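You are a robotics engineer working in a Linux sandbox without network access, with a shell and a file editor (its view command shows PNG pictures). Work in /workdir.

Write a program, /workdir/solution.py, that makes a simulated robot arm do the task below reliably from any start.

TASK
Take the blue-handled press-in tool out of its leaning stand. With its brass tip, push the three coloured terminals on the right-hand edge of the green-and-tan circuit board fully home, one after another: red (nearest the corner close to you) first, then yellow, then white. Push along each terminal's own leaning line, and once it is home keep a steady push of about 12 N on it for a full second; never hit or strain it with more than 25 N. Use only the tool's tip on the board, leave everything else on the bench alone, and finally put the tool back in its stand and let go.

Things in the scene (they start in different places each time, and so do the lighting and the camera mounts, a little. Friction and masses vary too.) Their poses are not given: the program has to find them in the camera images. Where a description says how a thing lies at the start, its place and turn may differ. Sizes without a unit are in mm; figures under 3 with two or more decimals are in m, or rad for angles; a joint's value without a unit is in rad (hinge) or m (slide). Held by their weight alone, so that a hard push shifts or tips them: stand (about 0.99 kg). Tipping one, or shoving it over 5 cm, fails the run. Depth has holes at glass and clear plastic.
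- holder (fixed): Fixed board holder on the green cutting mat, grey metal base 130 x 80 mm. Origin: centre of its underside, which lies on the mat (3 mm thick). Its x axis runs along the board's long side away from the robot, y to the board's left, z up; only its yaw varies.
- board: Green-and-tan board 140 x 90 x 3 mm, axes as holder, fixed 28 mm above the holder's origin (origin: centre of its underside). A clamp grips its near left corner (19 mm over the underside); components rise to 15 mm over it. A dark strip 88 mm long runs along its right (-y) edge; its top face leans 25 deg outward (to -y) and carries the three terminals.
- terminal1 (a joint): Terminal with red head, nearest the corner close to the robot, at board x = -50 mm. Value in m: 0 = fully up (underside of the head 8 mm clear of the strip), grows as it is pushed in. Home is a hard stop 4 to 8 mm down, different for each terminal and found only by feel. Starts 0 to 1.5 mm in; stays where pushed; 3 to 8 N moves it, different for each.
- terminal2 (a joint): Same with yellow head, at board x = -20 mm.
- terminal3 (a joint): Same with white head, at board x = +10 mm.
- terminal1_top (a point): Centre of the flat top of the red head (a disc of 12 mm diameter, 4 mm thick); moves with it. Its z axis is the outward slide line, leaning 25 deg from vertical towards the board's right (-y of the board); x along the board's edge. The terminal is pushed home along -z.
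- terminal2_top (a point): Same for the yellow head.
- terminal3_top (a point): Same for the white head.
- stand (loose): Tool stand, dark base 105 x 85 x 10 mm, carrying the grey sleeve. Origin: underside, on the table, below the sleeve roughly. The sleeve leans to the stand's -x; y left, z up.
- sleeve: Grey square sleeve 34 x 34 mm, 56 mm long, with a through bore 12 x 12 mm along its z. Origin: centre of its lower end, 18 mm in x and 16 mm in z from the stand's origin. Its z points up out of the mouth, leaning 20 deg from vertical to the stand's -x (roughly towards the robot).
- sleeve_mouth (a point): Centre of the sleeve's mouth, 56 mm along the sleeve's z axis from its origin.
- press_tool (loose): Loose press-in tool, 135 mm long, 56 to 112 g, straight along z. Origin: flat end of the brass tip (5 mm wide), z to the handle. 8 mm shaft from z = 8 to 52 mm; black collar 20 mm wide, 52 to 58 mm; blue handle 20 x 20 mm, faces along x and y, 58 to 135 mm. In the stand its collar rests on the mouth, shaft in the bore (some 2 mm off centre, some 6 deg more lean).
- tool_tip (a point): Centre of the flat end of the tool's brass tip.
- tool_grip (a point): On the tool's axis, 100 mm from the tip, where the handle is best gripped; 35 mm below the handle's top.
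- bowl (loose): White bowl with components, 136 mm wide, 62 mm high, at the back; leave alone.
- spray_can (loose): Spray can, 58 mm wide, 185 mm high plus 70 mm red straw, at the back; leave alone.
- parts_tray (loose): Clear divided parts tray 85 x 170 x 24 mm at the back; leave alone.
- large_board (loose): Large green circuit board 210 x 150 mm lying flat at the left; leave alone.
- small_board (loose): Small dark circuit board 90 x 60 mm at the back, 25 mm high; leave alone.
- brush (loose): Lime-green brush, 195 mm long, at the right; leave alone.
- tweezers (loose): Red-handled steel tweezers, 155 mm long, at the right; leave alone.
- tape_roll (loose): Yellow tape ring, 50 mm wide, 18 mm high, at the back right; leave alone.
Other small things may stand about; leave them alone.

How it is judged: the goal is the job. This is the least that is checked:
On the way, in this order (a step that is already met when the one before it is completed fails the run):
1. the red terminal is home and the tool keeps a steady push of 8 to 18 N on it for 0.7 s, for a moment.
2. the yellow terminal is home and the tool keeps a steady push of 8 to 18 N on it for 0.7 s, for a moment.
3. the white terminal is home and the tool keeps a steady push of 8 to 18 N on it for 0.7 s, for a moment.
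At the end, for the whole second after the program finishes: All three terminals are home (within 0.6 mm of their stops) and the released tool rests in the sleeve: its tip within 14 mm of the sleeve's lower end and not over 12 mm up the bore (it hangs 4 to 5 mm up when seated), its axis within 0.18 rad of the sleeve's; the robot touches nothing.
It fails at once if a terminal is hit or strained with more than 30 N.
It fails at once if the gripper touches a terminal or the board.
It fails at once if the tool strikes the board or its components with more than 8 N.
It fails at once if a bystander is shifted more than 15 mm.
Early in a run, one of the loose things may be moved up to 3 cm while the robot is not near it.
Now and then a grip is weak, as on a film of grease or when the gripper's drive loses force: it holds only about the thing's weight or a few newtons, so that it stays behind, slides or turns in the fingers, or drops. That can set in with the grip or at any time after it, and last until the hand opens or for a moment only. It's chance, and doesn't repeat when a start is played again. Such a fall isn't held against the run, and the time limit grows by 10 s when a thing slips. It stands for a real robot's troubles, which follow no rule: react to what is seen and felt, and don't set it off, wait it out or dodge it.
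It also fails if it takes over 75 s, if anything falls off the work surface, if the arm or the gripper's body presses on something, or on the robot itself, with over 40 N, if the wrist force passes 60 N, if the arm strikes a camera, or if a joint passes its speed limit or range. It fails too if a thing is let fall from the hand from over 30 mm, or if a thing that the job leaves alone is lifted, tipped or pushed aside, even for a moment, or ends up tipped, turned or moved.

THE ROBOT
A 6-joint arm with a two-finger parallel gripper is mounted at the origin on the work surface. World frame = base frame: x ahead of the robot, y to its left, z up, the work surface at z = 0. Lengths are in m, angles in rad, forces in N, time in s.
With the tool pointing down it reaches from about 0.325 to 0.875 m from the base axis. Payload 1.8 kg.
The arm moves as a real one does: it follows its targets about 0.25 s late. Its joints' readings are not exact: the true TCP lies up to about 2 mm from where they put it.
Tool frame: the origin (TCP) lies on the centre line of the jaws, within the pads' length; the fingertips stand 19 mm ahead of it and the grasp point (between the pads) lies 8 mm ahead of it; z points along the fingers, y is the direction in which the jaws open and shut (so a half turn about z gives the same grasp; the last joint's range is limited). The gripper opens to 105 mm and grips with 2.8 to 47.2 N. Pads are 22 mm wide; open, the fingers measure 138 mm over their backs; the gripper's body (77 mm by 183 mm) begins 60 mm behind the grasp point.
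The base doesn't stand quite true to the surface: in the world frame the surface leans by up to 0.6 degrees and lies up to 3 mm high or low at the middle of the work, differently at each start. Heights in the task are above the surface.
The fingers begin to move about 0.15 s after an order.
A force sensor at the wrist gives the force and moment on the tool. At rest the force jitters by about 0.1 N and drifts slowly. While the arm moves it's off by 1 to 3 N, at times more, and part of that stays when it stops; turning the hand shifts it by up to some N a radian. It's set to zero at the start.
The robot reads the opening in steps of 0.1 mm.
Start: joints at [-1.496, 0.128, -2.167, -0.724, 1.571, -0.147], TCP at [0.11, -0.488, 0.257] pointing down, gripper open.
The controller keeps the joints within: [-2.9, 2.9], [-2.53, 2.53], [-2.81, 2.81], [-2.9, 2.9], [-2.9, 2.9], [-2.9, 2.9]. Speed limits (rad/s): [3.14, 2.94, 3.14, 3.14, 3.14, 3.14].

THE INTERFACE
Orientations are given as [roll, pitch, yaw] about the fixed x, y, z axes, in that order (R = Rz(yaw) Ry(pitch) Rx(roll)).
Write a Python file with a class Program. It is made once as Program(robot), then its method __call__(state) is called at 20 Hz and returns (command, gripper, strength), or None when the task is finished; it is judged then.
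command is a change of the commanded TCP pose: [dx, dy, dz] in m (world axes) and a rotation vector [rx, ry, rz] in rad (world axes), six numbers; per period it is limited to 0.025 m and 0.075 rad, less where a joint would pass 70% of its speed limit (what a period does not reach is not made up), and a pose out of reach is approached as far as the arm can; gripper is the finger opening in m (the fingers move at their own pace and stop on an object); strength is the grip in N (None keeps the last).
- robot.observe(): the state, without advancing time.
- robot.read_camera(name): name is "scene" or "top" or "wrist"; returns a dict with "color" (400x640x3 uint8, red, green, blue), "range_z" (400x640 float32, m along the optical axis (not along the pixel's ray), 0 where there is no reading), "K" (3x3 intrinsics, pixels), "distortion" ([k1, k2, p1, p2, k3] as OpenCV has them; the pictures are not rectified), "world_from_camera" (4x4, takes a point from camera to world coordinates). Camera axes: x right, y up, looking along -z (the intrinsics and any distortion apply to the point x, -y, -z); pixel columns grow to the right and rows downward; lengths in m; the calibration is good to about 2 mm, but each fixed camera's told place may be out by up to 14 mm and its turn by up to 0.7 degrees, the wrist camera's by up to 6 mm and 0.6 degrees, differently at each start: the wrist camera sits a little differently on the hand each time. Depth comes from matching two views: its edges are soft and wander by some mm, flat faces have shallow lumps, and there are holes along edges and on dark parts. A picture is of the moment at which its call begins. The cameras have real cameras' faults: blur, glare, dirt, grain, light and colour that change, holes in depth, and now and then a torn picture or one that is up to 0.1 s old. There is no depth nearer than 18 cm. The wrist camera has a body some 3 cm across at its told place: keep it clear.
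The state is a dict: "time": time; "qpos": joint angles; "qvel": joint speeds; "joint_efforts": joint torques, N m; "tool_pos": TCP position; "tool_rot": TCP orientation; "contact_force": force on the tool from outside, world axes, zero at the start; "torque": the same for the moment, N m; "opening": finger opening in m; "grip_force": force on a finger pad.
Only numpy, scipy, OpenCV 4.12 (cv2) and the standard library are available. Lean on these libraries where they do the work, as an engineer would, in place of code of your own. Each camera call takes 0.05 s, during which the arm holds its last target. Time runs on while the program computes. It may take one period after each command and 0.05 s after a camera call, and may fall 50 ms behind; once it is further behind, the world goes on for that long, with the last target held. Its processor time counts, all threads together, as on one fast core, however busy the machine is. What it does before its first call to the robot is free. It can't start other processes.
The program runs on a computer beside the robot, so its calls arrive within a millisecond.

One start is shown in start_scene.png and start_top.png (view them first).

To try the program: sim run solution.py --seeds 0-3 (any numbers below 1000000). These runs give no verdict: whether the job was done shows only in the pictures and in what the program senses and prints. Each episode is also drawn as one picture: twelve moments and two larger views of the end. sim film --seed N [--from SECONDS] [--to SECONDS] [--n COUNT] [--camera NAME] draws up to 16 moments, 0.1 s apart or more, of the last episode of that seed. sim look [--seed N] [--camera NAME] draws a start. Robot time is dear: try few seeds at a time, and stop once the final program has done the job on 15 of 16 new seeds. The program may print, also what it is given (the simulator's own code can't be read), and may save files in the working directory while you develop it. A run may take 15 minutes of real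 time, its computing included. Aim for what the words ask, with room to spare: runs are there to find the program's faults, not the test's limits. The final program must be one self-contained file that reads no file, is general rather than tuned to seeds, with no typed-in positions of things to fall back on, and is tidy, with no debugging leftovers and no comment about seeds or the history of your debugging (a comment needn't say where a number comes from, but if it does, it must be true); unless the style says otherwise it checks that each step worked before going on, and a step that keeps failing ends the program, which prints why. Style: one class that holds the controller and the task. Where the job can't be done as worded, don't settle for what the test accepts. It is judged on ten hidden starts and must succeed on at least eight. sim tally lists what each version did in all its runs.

View /workdir/start_scene.png

View /workdir/start_top.png

```bash
cd /workdir; ls -la; sim --help; sim run --help; sim look --help; sim film --help; nproc; python3 -V
```

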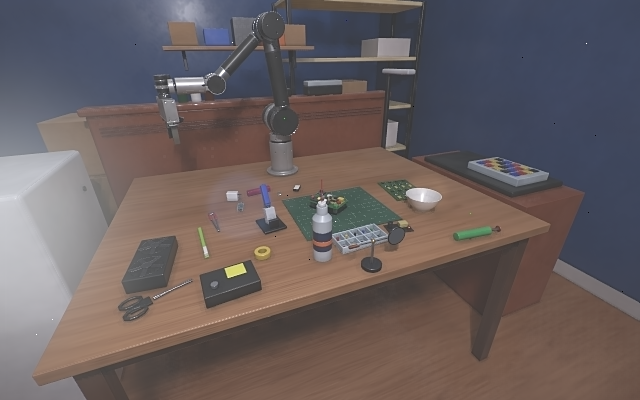

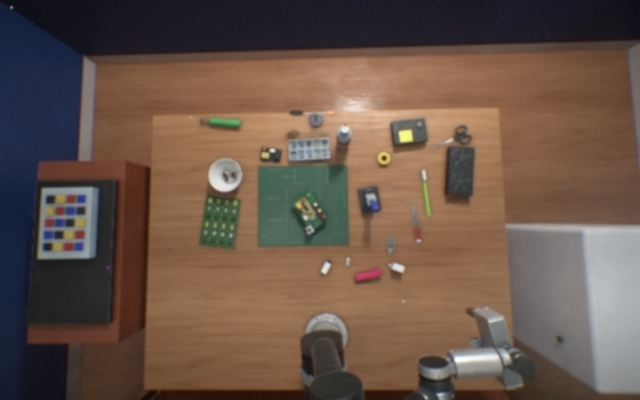

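```text
total 544
drwxr-xr-x  3 agent agent   4096 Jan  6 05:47 .
drwxr-xr-x 23 root  root    4096 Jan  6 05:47 ..
drwxr-xr-x  2 agent agent   4096 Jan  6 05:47 pics
-rw-r--r--  1 agent agent 235073 Jan  1  1970 start_scene.png
-rw-r--r--  1 agent agent 306580 Jan  1  1970 start_top.png
usage: sim [-h] {run,look,film,tally} ...

positional arguments:
  {run,look,film,tally}

options:
  -h, --help            show this help message and exit
usage: sim run [-h] [--seeds SEEDS] [--film] program

positional arguments:
  program

options:
  -h, --help     show this help message and exit
  --seeds SEEDS
  --film
usage: sim look [-h] [--seed SEED] [--camera CAMERA]

options:
  -h, --help       show this help message and exit
  --seed SEED
  --camera CAMERA
usage: sim film [-h] [--seed SEED] [--from START] [--to STOP] [--n N]
                [--camera CAMERA]

options:
  -h, --help       show this help message and exit
  --seed SEED
  --from START
  --to STOP
  --n N
  --camera CAMERA
4
Python 3.13.15
```

```bash
cd /workdir; ls -la pics; sim tally; sim look --seed 0 --camera wrist; sim look --seed 1 --camera top; sim look --seed 2 --camera top; sim look --seed 3 --camera top; ls pics; python3 -c "import cv2,scipy,numpy;print(cv2.__version__,scipy.__version__,numpy.__version__)"; python3 -c "import matplotlib"
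```

```text
total 8
drwxr-xr-x 2 agent agent 4096 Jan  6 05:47 .
drwxr-xr-x 3 agent agent 4096 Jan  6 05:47 ..
no runs yet
picture: /workdir/pics/look_1.png
picture: /workdir/pics/look_2.png
picture: /workdir/pics/look_3.png
picture: /workdir/pics/look_4.png
look_1.png
look_2.png
look_3.png
look_4.png
4.12.0 1.16.1 2.3.5
Traceback (most recent call last):
  File "<string>", line 1, in <module>
    import matplotlib
ModuleNotFoundError: No module named 'matplotlib'
```

View /workdir/pics/look_1.png

View /workdir/pics/look_2.png

View /workdir/pics/look_3.png

View /workdir/pics/look_4.png

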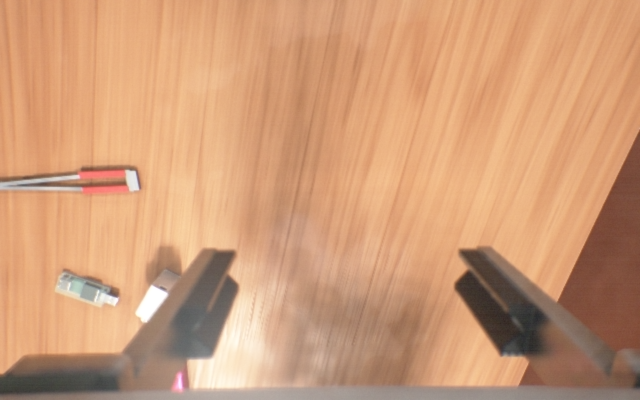

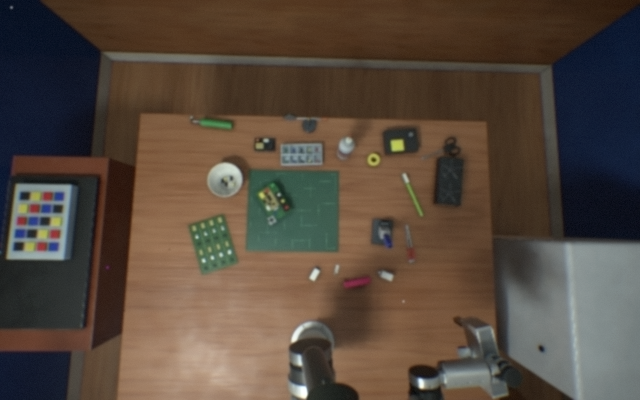

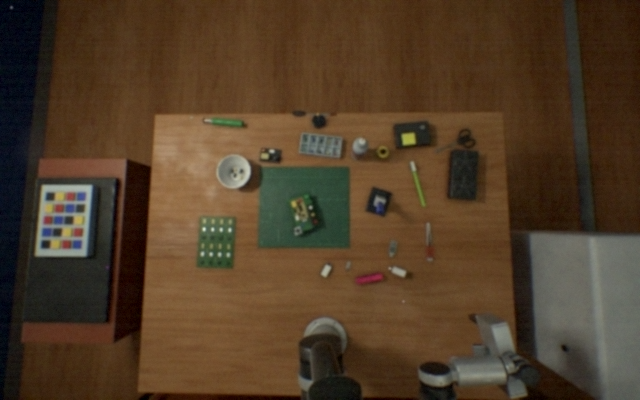

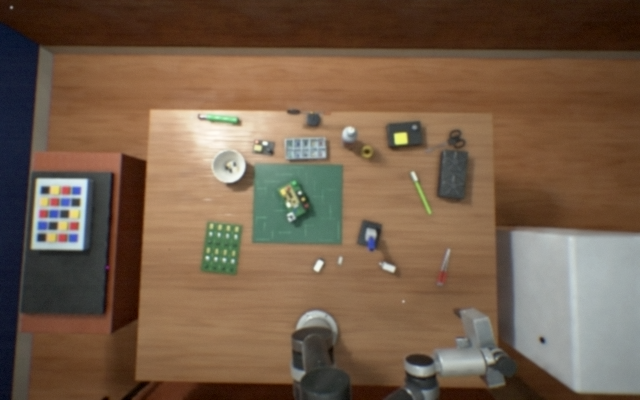

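```bash
cd /workdir; mkdir -p data; cat > probe1.py <<'E'
import numpy as np, pickle, time, os
from scipy.spatial.transform import Rotation as Rot
np.set_printoptions(precision=4,suppress=True,linewidth=150)
class Program:
    def __init__(s,robot):
        s.r=robot; s.g=s.run()
    def __call__(s,st):
        s.st=st
        return next(s.g,None)
    def run(s):
        st=s.st
        print(st)
        d={n:s.r.read_camera(n) for n in ('top','scene','wrist')}
        d['st']=st
        for n in ('top','scene','wrist'):
            print(n,d[n]['K'],d[n]['distortion'],d[n]['world_from_camera'],d[n].keys(),sep='\n')
        pickle.dump(d,open('/workdir/data/p1_%d.pkl'%(time.time()*1000),'wb'))
        yield np.zeros(6),0.105,None
E
sim run probe1.py --seeds 0; ls data
```

```text
seed 0: ran (1.5 s)
  peaks (forces smoothed over 0.04 s; joint_speed as a share of its limit): {'wrist_N': 0.01, 'joint_speed': 0.0}
  printed:
    {'time': 0.0, 'qpos': array([-1.4957,  0.1288, -2.1679, -0.7237,  1.5708, -0.1468]), 'qvel': array([ 0.0005, -0.0005, -0.0013, -0.0008, -0.0011, -0.    ]), 'joint_efforts': array([ -0.03  , -25.1909,  19.2842,  -3.2987,  -0.0069,   0.0033]), 'tool_pos': array([ 0.11  , -0.4872,  0.2566]), 'tool_rot': array([-3.1413,  0.0021, -1.349 ]), 'contact_force': array([0., 0., 0.]), 'torque': array([-0.    , -0.0005,  0.0003]), 'grip_force': 0.0, 'opening': 0.10536000000000001}
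    top
    [[293.1111   0.     323.3667]
     [  0.     293.1111 195.9222]
     [  0.       0.       1.    ]]
    [0. 0. 0. 0. 0.]
    [[ 0.0054  0.9951 -0.0992  0.4652]
     [-1.      0.0047 -0.0072 -0.0281]
     [-0.0067  0.0992  0.995   1.2474]
     [ 0.      0.      0.      1.    ]]
    dict_keys(['color', 'range_z', 'K', 'distortion', 'world_from_camera'])
    scene
    [[290.5556   0.     319.7778]
     [  0.     290.5556 199.7778]
     [  0.       0.       1.    ]]
    [0. 0. 0. 0. 0.]
    [[ 0.3462 -0.399   0.8491  1.4875]
     [ 0.938   0.1324 -0.3203 -0.3722]
     [ 0.0154  0.9074  0.4201  0.5545]
     [ 0.      0.      0.      1.    ]]
    dict_keys(['color', 'range_z', 'K', 'distortion', 'world_from_camera'])
    wrist
    [[352.4444   0.     319.1667]
     [  0.     352.4444 194.3889]
     [  0.       0.       1.    ]]
    [0.0232 0.     0.     0.     0.    ]
    [[-0.9754  0.2108  0.065   0.1379]
     [-0.2205 -0.9323 -0.2867 -0.5627]
     [ 0.0002 -0.294   0.9558  0.3911]
     [ 0.      0.      0.      1.    ]]
    dict_keys(['color', 'range_z', 'K', 'distortion', 'world_from_camera'])
seed 0 drawn, picture: /workdir/pics/film_1_0.png
1 run
p1_1799215652727.pkl
```

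```bash
cd /workdir; cat > util.py <<'E'
import numpy as np, cv2, pickle, glob
from scipy.spatial.transform import Rotation as Rot
np.set_printoptions(precision=4,suppress=True,linewidth=170)
def cloud(f):
    h,w=f['range_z'].shape
    uv=np.stack(np.meshgrid(np.arange(w),np.arange(h)),-1).reshape(-1,1,2).astype(np.float32)
    n=cv2.undistortPoints(uv,f['K'],np.array(f['distortion'])).reshape(h,w,2)
    z=f['range_z']
    P=np.stack([n[...,0]*z,-n[...,1]*z,-z],-1)
    T=f['world_from_camera']
    return P@T[:3,:3].T+T[:3,3]
def cm(a,lo,hi,valid=None):
    im=cv2.applyColorMap((np.clip((a-lo)/(hi-lo),0,1)*255).astype(np.uint8),cv2.COLORMAP_TURBO)
    if valid is not None: im[~valid]=0
    return im
E
cat > v.py <<'E'
from util import *
d=pickle.load(open(glob.glob('data/p1*')[0],'rb'))
rows=[]
for n,sl in (('top',np.s_[130:280,220:440]),('scene',np.s_[150:300,200:420])):
    f=d[n];P=cloud(f)
    a=f['color'][...,::-1][sl]; b=cm(P[...,2],-0.03,0.15,f['range_z']>0)[sl]
    rows.append(cv2.resize(np.hstack([a,b]),None,fx=3.5,fy=3.5,interpolation=cv2.INTER_NEAREST))
cv2.imwrite('a.png',np.vstack(rows))
st=d['st'];T=np.eye(4);T[:3,:3]=Rot.from_euler('xyz',st['tool_rot']).as_matrix();T[:3,3]=st['tool_pos']
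print(np.linalg.inv(T)@d['wrist']['world_from_camera'])
E
python3 v.py
```

View /workdir/a.png

```text
[[ 0.0005  0.9564  0.292   0.0795]
 [ 1.     -0.0004 -0.0006 -0.0108]
 [-0.0005  0.292  -0.9564 -0.1347]
 [ 0.      0.      0.      1.    ]]
```

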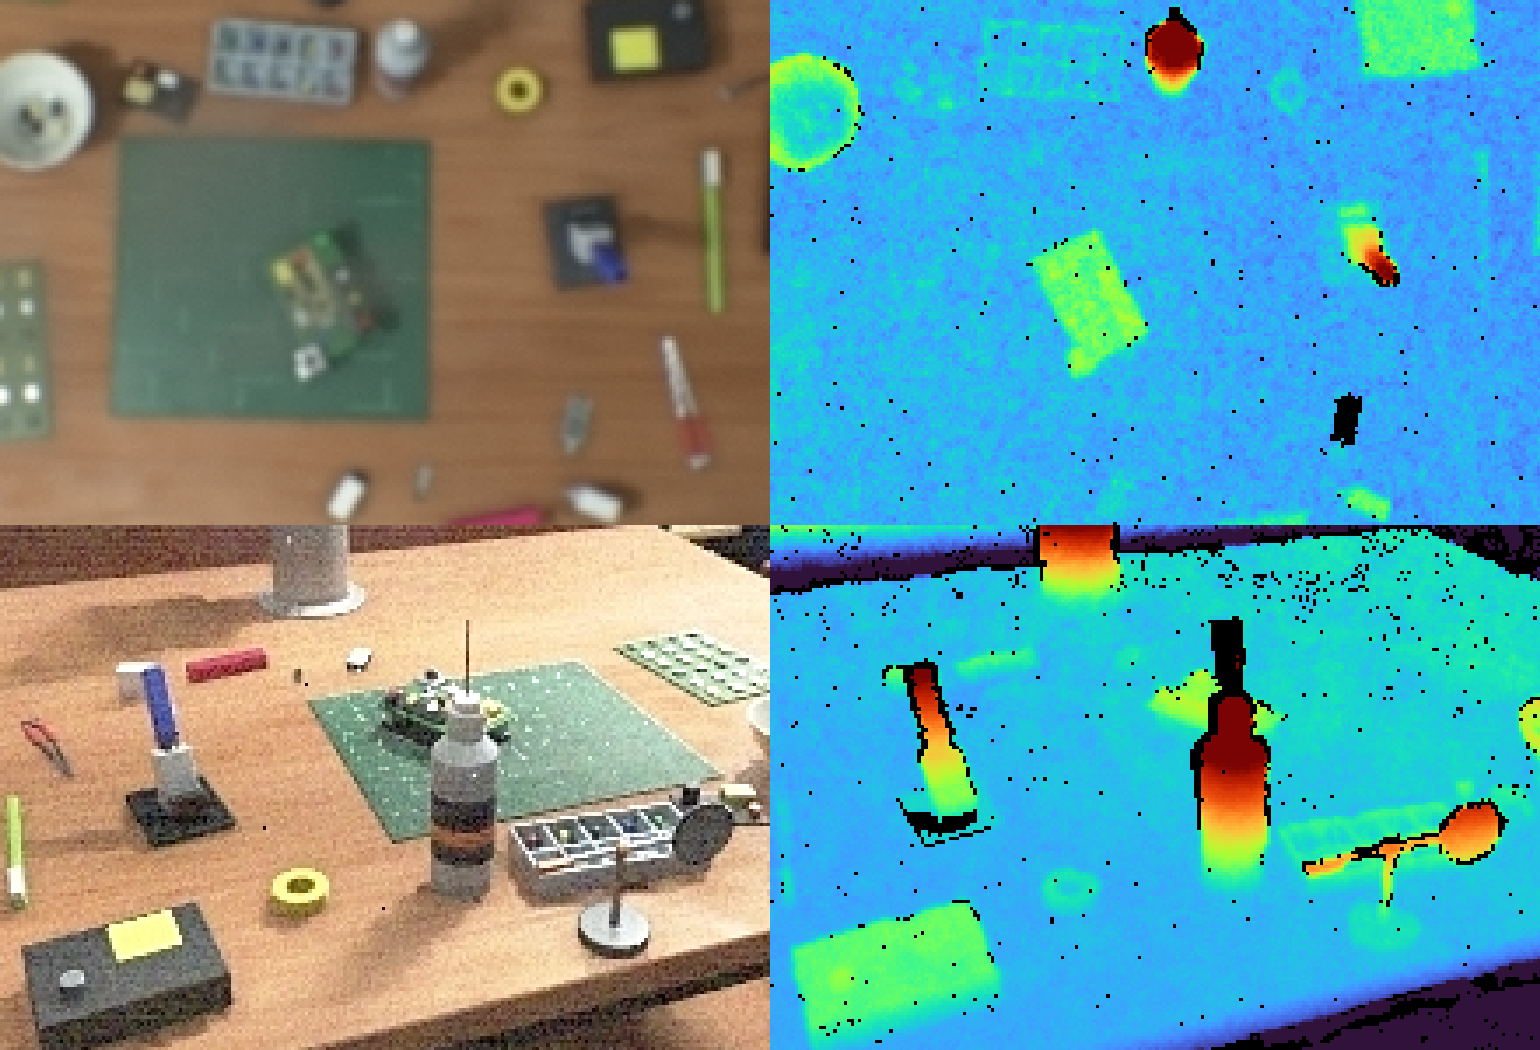

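```bash
cd /workdir; cat > probe2.py <<'E'
import numpy as np, pickle, time, os, cv2
from scipy.spatial.transform import Rotation as Rot
np.set_printoptions(precision=4,suppress=True,linewidth=150)
def cloud(f):
    h,w=f['range_z'].shape
    uv=np.stack(np.meshgrid(np.arange(w),np.arange(h)),-1).reshape(-1,1,2).astype(np.float32)
    n=cv2.undistortPoints(uv,f['K'],np.array(f['distortion'])).reshape(h,w,2)
    z=f['range_z']
    P=np.stack([n[...,0]*z,-n[...,1]*z,-z],-1)
    T=f['world_from_camera']
    return P@T[:3,:3].T+T[:3,3]
def unit(v): return np.array(v)/np.linalg.norm(v)
def frame(z,x):
    z=unit(z);y=unit(np.cross(z,x));return np.c_[np.cross(y,z),y,z]
def az(a): return np.array([np.cos(a),np.sin(a),0])
UP=np.array([0,0,1.])
class Program:
    def __init__(s,robot):
        s.r=robot; s.g=s.run(); s.log=[]
    def __call__(s,st):
        s.st=st
        c=next(s.g,None)
        s.log.append((st,s.p.copy(),s.R.copy()))
        return c
    def move(s,p,R):
        p0,R0=s.p,s.R
        rv=Rot.from_matrix(R@R0.T).as_rotvec()
        T=max(np.linalg.norm(p-p0)/0.25,np.linalg.norm(rv)/0.85,0.4); n=int(T*20)+1
        l=0
        for i in range(1,n+1):
            u=i/n;u=u*u*(3-2*u)
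            s.p=p0+(p-p0)*u;s.R=Rot.from_rotvec(rv*u).as_matrix()@R0
            yield np.r_[(p-p0),rv]*(u-l),0.105,None
            l=u
        for i in range(14): yield np.zeros(6),0.105,None
        print(round(s.st['time'],2),s.st['tool_pos']-p,Rot.from_matrix(Rot.from_euler('xyz',s.st['tool_rot']).as_matrix()@R.T).as_rotvec(),s.st['qpos'],s.st['contact_force'])
    def run(s):
        st=s.st
        s.p=st['tool_pos'].copy();s.R=Rot.from_euler('xyz',st['tool_rot']).as_matrix()
        d={n:s.r.read_camera(n) for n in ('top','scene','wrist')}
        d['st']=st; d['views']=[]
        f=d['top'];P=cloud(f);ok=(f['range_z']>0)&(P[...,0]>.25)&(P[...,0]<.8)&(abs(P[...,1])<.42)
        A=np.c_[P[ok][:,:2],np.ones(ok.sum())];z=P[ok][:,2];k=abs(z-np.median(z))<.015
        for i in range(3):
            c=np.linalg.lstsq(A[k],z[k],rcond=None)[0];k=abs(A@c-z)<.006
        H=P[...,2]-P[...,:2]@c[:2]-c[2]
        hsv=cv2.cvtColor(f['color'],cv2.COLOR_RGB2HSV)
        blue=ok&(H>.08)&(H<.17)&(hsv[...,0]>105)&(hsv[...,0]<135)&(hsv[...,1]>90)
        tool=np.median(P[blue],0);tool[2]=.11
        n,lab,stt,_=cv2.connectedComponentsWithStats(cv2.morphologyEx((ok&(H>.02)&(H<.06)).astype(np.uint8),cv2.MORPH_CLOSE,np.ones((3,3))))
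        green=(hsv[...,0]>45)&(hsv[...,0]<95)
        best=max((i for i in range(1,n) if stt[i,4]>400),key=lambda i:green[cv2.dilate((lab==i).astype(np.uint8),np.ones((9,9)))>0].mean())
        q=P[(lab==best)&ok][:,:2];(cx,cy),(w,h),a=cv2.minAreaRect((q*1000).astype(np.float32))
        if w<h:a+=90
        a=np.radians((a+90)%180-90);b=np.r_[q.mean(0),.04]
        print(tool,b,np.degrees(a),w,h,c)
        term=b+az(a)*-.02+az(a-np.pi/2)*.042
        out=az(a-np.pi/2);ax=out*np.sin(.436)+UP*np.cos(.436)
        lean=unit([-.42,0,.9])
        views=[(tool,frame(-UP,az(-np.pi/2)),.11),(tool,frame(-lean,az(-np.pi/2)),.1),(term,frame(-ax,out),.09),(term,frame(-UP,out),.09),(term,frame(-ax,az(a)),.09),(term,frame(-ax,-out),.09),(tool,frame(-lean,az(np.pi/2)),.1),(tool,frame(-lean,az(0)),.1)]
        for t,R,dist in views:
            p=t-R[:,2]*dist
            if np.linalg.norm(p-s.p)>.1 and min(p[2],s.p[2])<.18:
                m=p.copy() if p[2]<s.p[2] else s.p.copy(); m[2]=.21
                yield from s.move(m,s.R)
            yield from s.move(p,R)
            for k in range(2):
                st=s.r.observe();f=s.r.read_camera('wrist');f['st']=st;d['views'].append(f)
        d['log']=s.log
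        pickle.dump(d,open('/workdir/data/p2_%d.pkl'%(abs(d['top']['world_from_camera'][0,3])*1e5),'wb'))
E
sim run probe2.py --seeds 0-2; ls data
cat > v.py <<'E'
from util import *
import sys
for j,fn in enumerate(sorted(glob.glob('data/p2*'))):
    d=pickle.load(open(fn,'rb'))
    v=d['views'][::2]
    ims=[f['color'][...,::-1] for f in v]+[d['wrist']['color'][...,::-1]]
    cv2.imwrite(f'a{j}.png',np.vstack([np.hstack(ims[i:i+3]) for i in (0,3,6)]))
    ims=[cm(cloud(f)[...,2],-.01,.15,f['range_z']>0) for f in v+[d['wrist']]]
    cv2.imwrite(f'b{j}.png',np.vstack([np.hstack(ims[i:i+3]) for i in (0,3,6)]))
E
python3 v.py
```

View /workdir/a0.png

View /workdir/b0.png

```text
seed 0: ran (21.4 s)
  peaks (forces smoothed over 0.04 s; joint_speed as a share of its limit): {'wrist_N': 1.28, 'joint_speed': 0.59}
  printed:
    [ 0.5457 -0.2855  0.11  ] [0.5044 0.0316 0.04  ] 26.8241138458252 151.69482421875 104.32127380371094 [-0.0031  0.0078  0.0137]
    2.8 [-0.0001 -0.0007  0.0013] [-0.0025 -0.0004 -0.0003] [-0.6014  0.4429 -1.8595 -0.7334  1.569   0.9697] [ 1.0963 -0.2853 -0.2658]
    4.15 [ 0.0012 -0.0001  0.0015] [-0.0027  0.0015  0.0001] [-0.7389  0.5336 -2.256  -1.5514  1.8568  0.8795] [ 1.0857 -0.2234  0.7092]
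    5.95 [ 0.0001 -0.001   0.0007] [-0.0016  0.0013 -0.0015] [-0.2779  0.5039 -2.449  -1.8032  1.6847  1.3184] [ 1.2835 -0.3281  0.7656]
    7.65 [-0.0001 -0.0001  0.0011] [-0.0033 -0.0007  0.0007] [-0.3434  0.4876 -2.0169 -0.6097  1.8628  0.7106] [-1.082   0.0139  1.8762]
    9.0 [ 0.0005 -0.0013  0.0009] [-0.0012  0.0005 -0.001 ] [-0.1763  0.475  -2.2926 -1.1965  1.5695  0.9273] [-1.2292 -0.1219  0.1493]
    11.75 [-0.     -0.0004  0.0008] [-0.0005 -0.0022 -0.0009] [-0.3449  0.4886 -2.0177 -0.6117  1.8658 -0.8611] [-5.6135 -4.9963  0.891 ]
    14.4 [ 0.0001 -0.0005  0.0009] [ 0.0023  0.0001 -0.0008] [-0.3457  0.4891 -2.0142 -0.6051  1.8673 -2.4334] [-0.923  -8.7413 -1.8319]
    15.65 [-0.0001 -0.0005 -0.0001] [ 0.003   0.0018 -0.0005] [-0.3457  0.3171 -1.9133 -0.3303  1.8673 -2.4337] [-0.5122 -9.2232 -1.994 ]
    17.35 [ 0.0006 -0.0006  0.0019] [ 0.0006 -0.0019  0.0019] [-0.7423  0.5324 -2.2571 -1.5506  1.863  -2.2656] [-2.3722 -9.1605 -0.8807]
    20.0 [ 0.     -0.0007  0.0009] [-0.0006 -0.0025 -0.0007] [-0.7428  0.5361 -2.2595 -1.5584  1.8618 -0.6929] [-4.5501 -2.5664 -1.5907]
seed 1: ran (22.45 s)
  peaks (forces smoothed over 0.04 s; joint_speed as a share of its limit): {'wrist_N': 1.34, 'joint_speed': 0.6}
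  printed:
    [ 0.4055 -0.2587  0.11  ] [0.55   0.1847 0.04  ] 32.18326187133789 150.5320281982422 105.32453155517578 [-0.0085  0.0115 -0.    ]
    2.4 [-0.0002 -0.0006  0.001 ] [-0.002   0.0002 -0.0004] [-0.7212  0.1695 -2.279  -0.8789  1.5692  0.85  ] [-0.7282 -0.3318  0.1076]
    3.75 [ 0.0015 -0.0007  0.002 ] [-0.0045  0.0032  0.0004] [-0.9346  0.3595 -2.6549 -1.7152  1.9129  0.6821] [-1.1525 -0.1172  0.1788]
    6.25 [ 0.0002 -0.0009  0.001 ] [-0.0017  0.0037 -0.0012] [ 0.0661  0.567  -2.2493 -1.6775  1.541   1.6312] [-1.9213 -0.1772  0.4606]
    8.0 [ 0.0003 -0.0002  0.0012] [-0.0042  0.0016  0.0019] [-0.0591  0.588  -1.8712 -0.6221  1.9168  0.9022] [ 1.1999  0.3196 -1.1474]
    9.35 [ 0.0008 -0.0012  0.0008] [-0.003   0.0031 -0.0008] [ 0.1151  0.563  -2.0744 -1.0631  1.5682  1.125 ] [0.6948 0.7788 0.0337]
    12.1 [ 0.0003 -0.0004  0.0011] [-0.0027 -0.0041 -0.0009] [-0.0602  0.5875 -1.8775 -0.634   1.919  -0.6675] [0.6388 4.4373 0.2447]
    14.75 [ 0.0006 -0.0006  0.0013] [ 0.0034 -0.0025 -0.0018] [-0.0622  0.5882 -1.8749 -0.6292  1.9246 -2.2411] [-3.8964  3.2901  0.9511]
    16.0 [ 0.0002 -0.0006 -0.0001] [ 0.0036 -0.0001 -0.0016] [-0.0622  0.4285 -1.7877 -0.3797  1.9245 -2.2413] [-3.8703  3.0067  0.9883]
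    18.4 [ 0.0007 -0.0005  0.0014] [ 0.0012 -0.0043  0.0014] [-0.9407  0.3635 -2.659  -1.7215  1.9239 -2.4642] [-3.7923  5.3956 -0.7049]
    21.05 [-0.0002 -0.0014  0.0009] [-0.0033 -0.0023 -0.0037] [-0.9413  0.3687 -2.6612 -1.7325  1.9186 -0.89  ] [-0.1827  3.8668  1.2075]
seed 2: ran (21.2 s)
  peaks (forces smoothed over 0.04 s; joint_speed as a share of its limit): {'wrist_N': 1.48, 'joint_speed': 0.63}
  printed:
    [ 0.5193 -0.202   0.11  ] [0.5083 0.0922 0.04  ] 18.65853309631348 144.5154571533203 107.91828155517578 [0.006  0.0112 0.0091]
    2.9 [-0.0002 -0.0007  0.0011] [-0.0023 -0.0002 -0.0003] [-0.503   0.3265 -2.0507 -0.8077  1.5689  1.0681] [-0.3252 -0.2954 -0.0573]
    4.25 [ 0.0033 -0.0003  0.0021] [-0.0025  0.0214 -0.    ] [-0.6301  0.4722 -2.444  -1.6889  1.8089  0.9817] [-0.326  -0.2177  0.4039]
    5.95 [ 0.0021 -0.0012  0.0017] [-0.0016  0.0201 -0.0017] [-0.147   0.4835 -2.4654 -1.7909  1.6279  1.4372] [-0.6445 -0.3694  0.3459]
    7.55 [ 0.0022 -0.0002  0.0016] [-0.0088  0.0176  0.0092] [-0.2553  0.4721 -2.107  -0.7411  1.9168  0.938 ] [ 0.1716 -0.0403 -0.2416]
    8.9 [ 0.0024 -0.0012  0.0008] [-0.0076  0.0213 -0.0011] [-0.0529  0.4689 -2.2743 -1.1515  1.5621  1.1934] [0.3071 0.1116 0.0415]
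    11.65 [ 0.002  -0.0005  0.0013] [-0.0199 -0.008  -0.001 ] [-0.2553  0.4735 -2.1341 -0.8011  1.9151 -0.6214] [-0.6415  1.2362  0.3611]
    14.3 [ 0.0026 -0.0008  0.0024] [ 0.0076 -0.0185 -0.0093] [-0.2659  0.4735 -2.1384 -0.8051  1.943  -2.202 ] [-1.7428  0.7717  0.2636]
    15.55 [ 0.0017 -0.0005  0.0002] [ 0.0084 -0.0154 -0.0092] [-0.2658  0.2744 -2.0466 -0.5109  1.943  -2.2022] [-2.1226  0.7679  0.4194]
    17.15 [ 0.0029 -0.0007  0.0026] [ 0.0012 -0.0229  0.002 ] [-0.6435  0.5053 -2.462  -1.7723  1.8417 -2.1642] [-2.258   1.3308 -0.5138]
    19.8 [ 0.0018 -0.0005  0.0011] [-0.0186 -0.0011 -0.0093] [-0.6312  0.5021 -2.4613 -1.7656  1.8063 -0.5813] [-0.569   1.2726  0.3914]
seed 0 drawn, picture: /workdir/pics/film_4_0.png
seed 1 drawn, picture: /workdir/pics/film_4_1.png
seed 2 drawn, picture: /workdir/pics/film_4_2.png
3 run
p1_1799215652727.pkl
p2_45711.pkl
p2_46455.pkl
p2_46520.pkl
```

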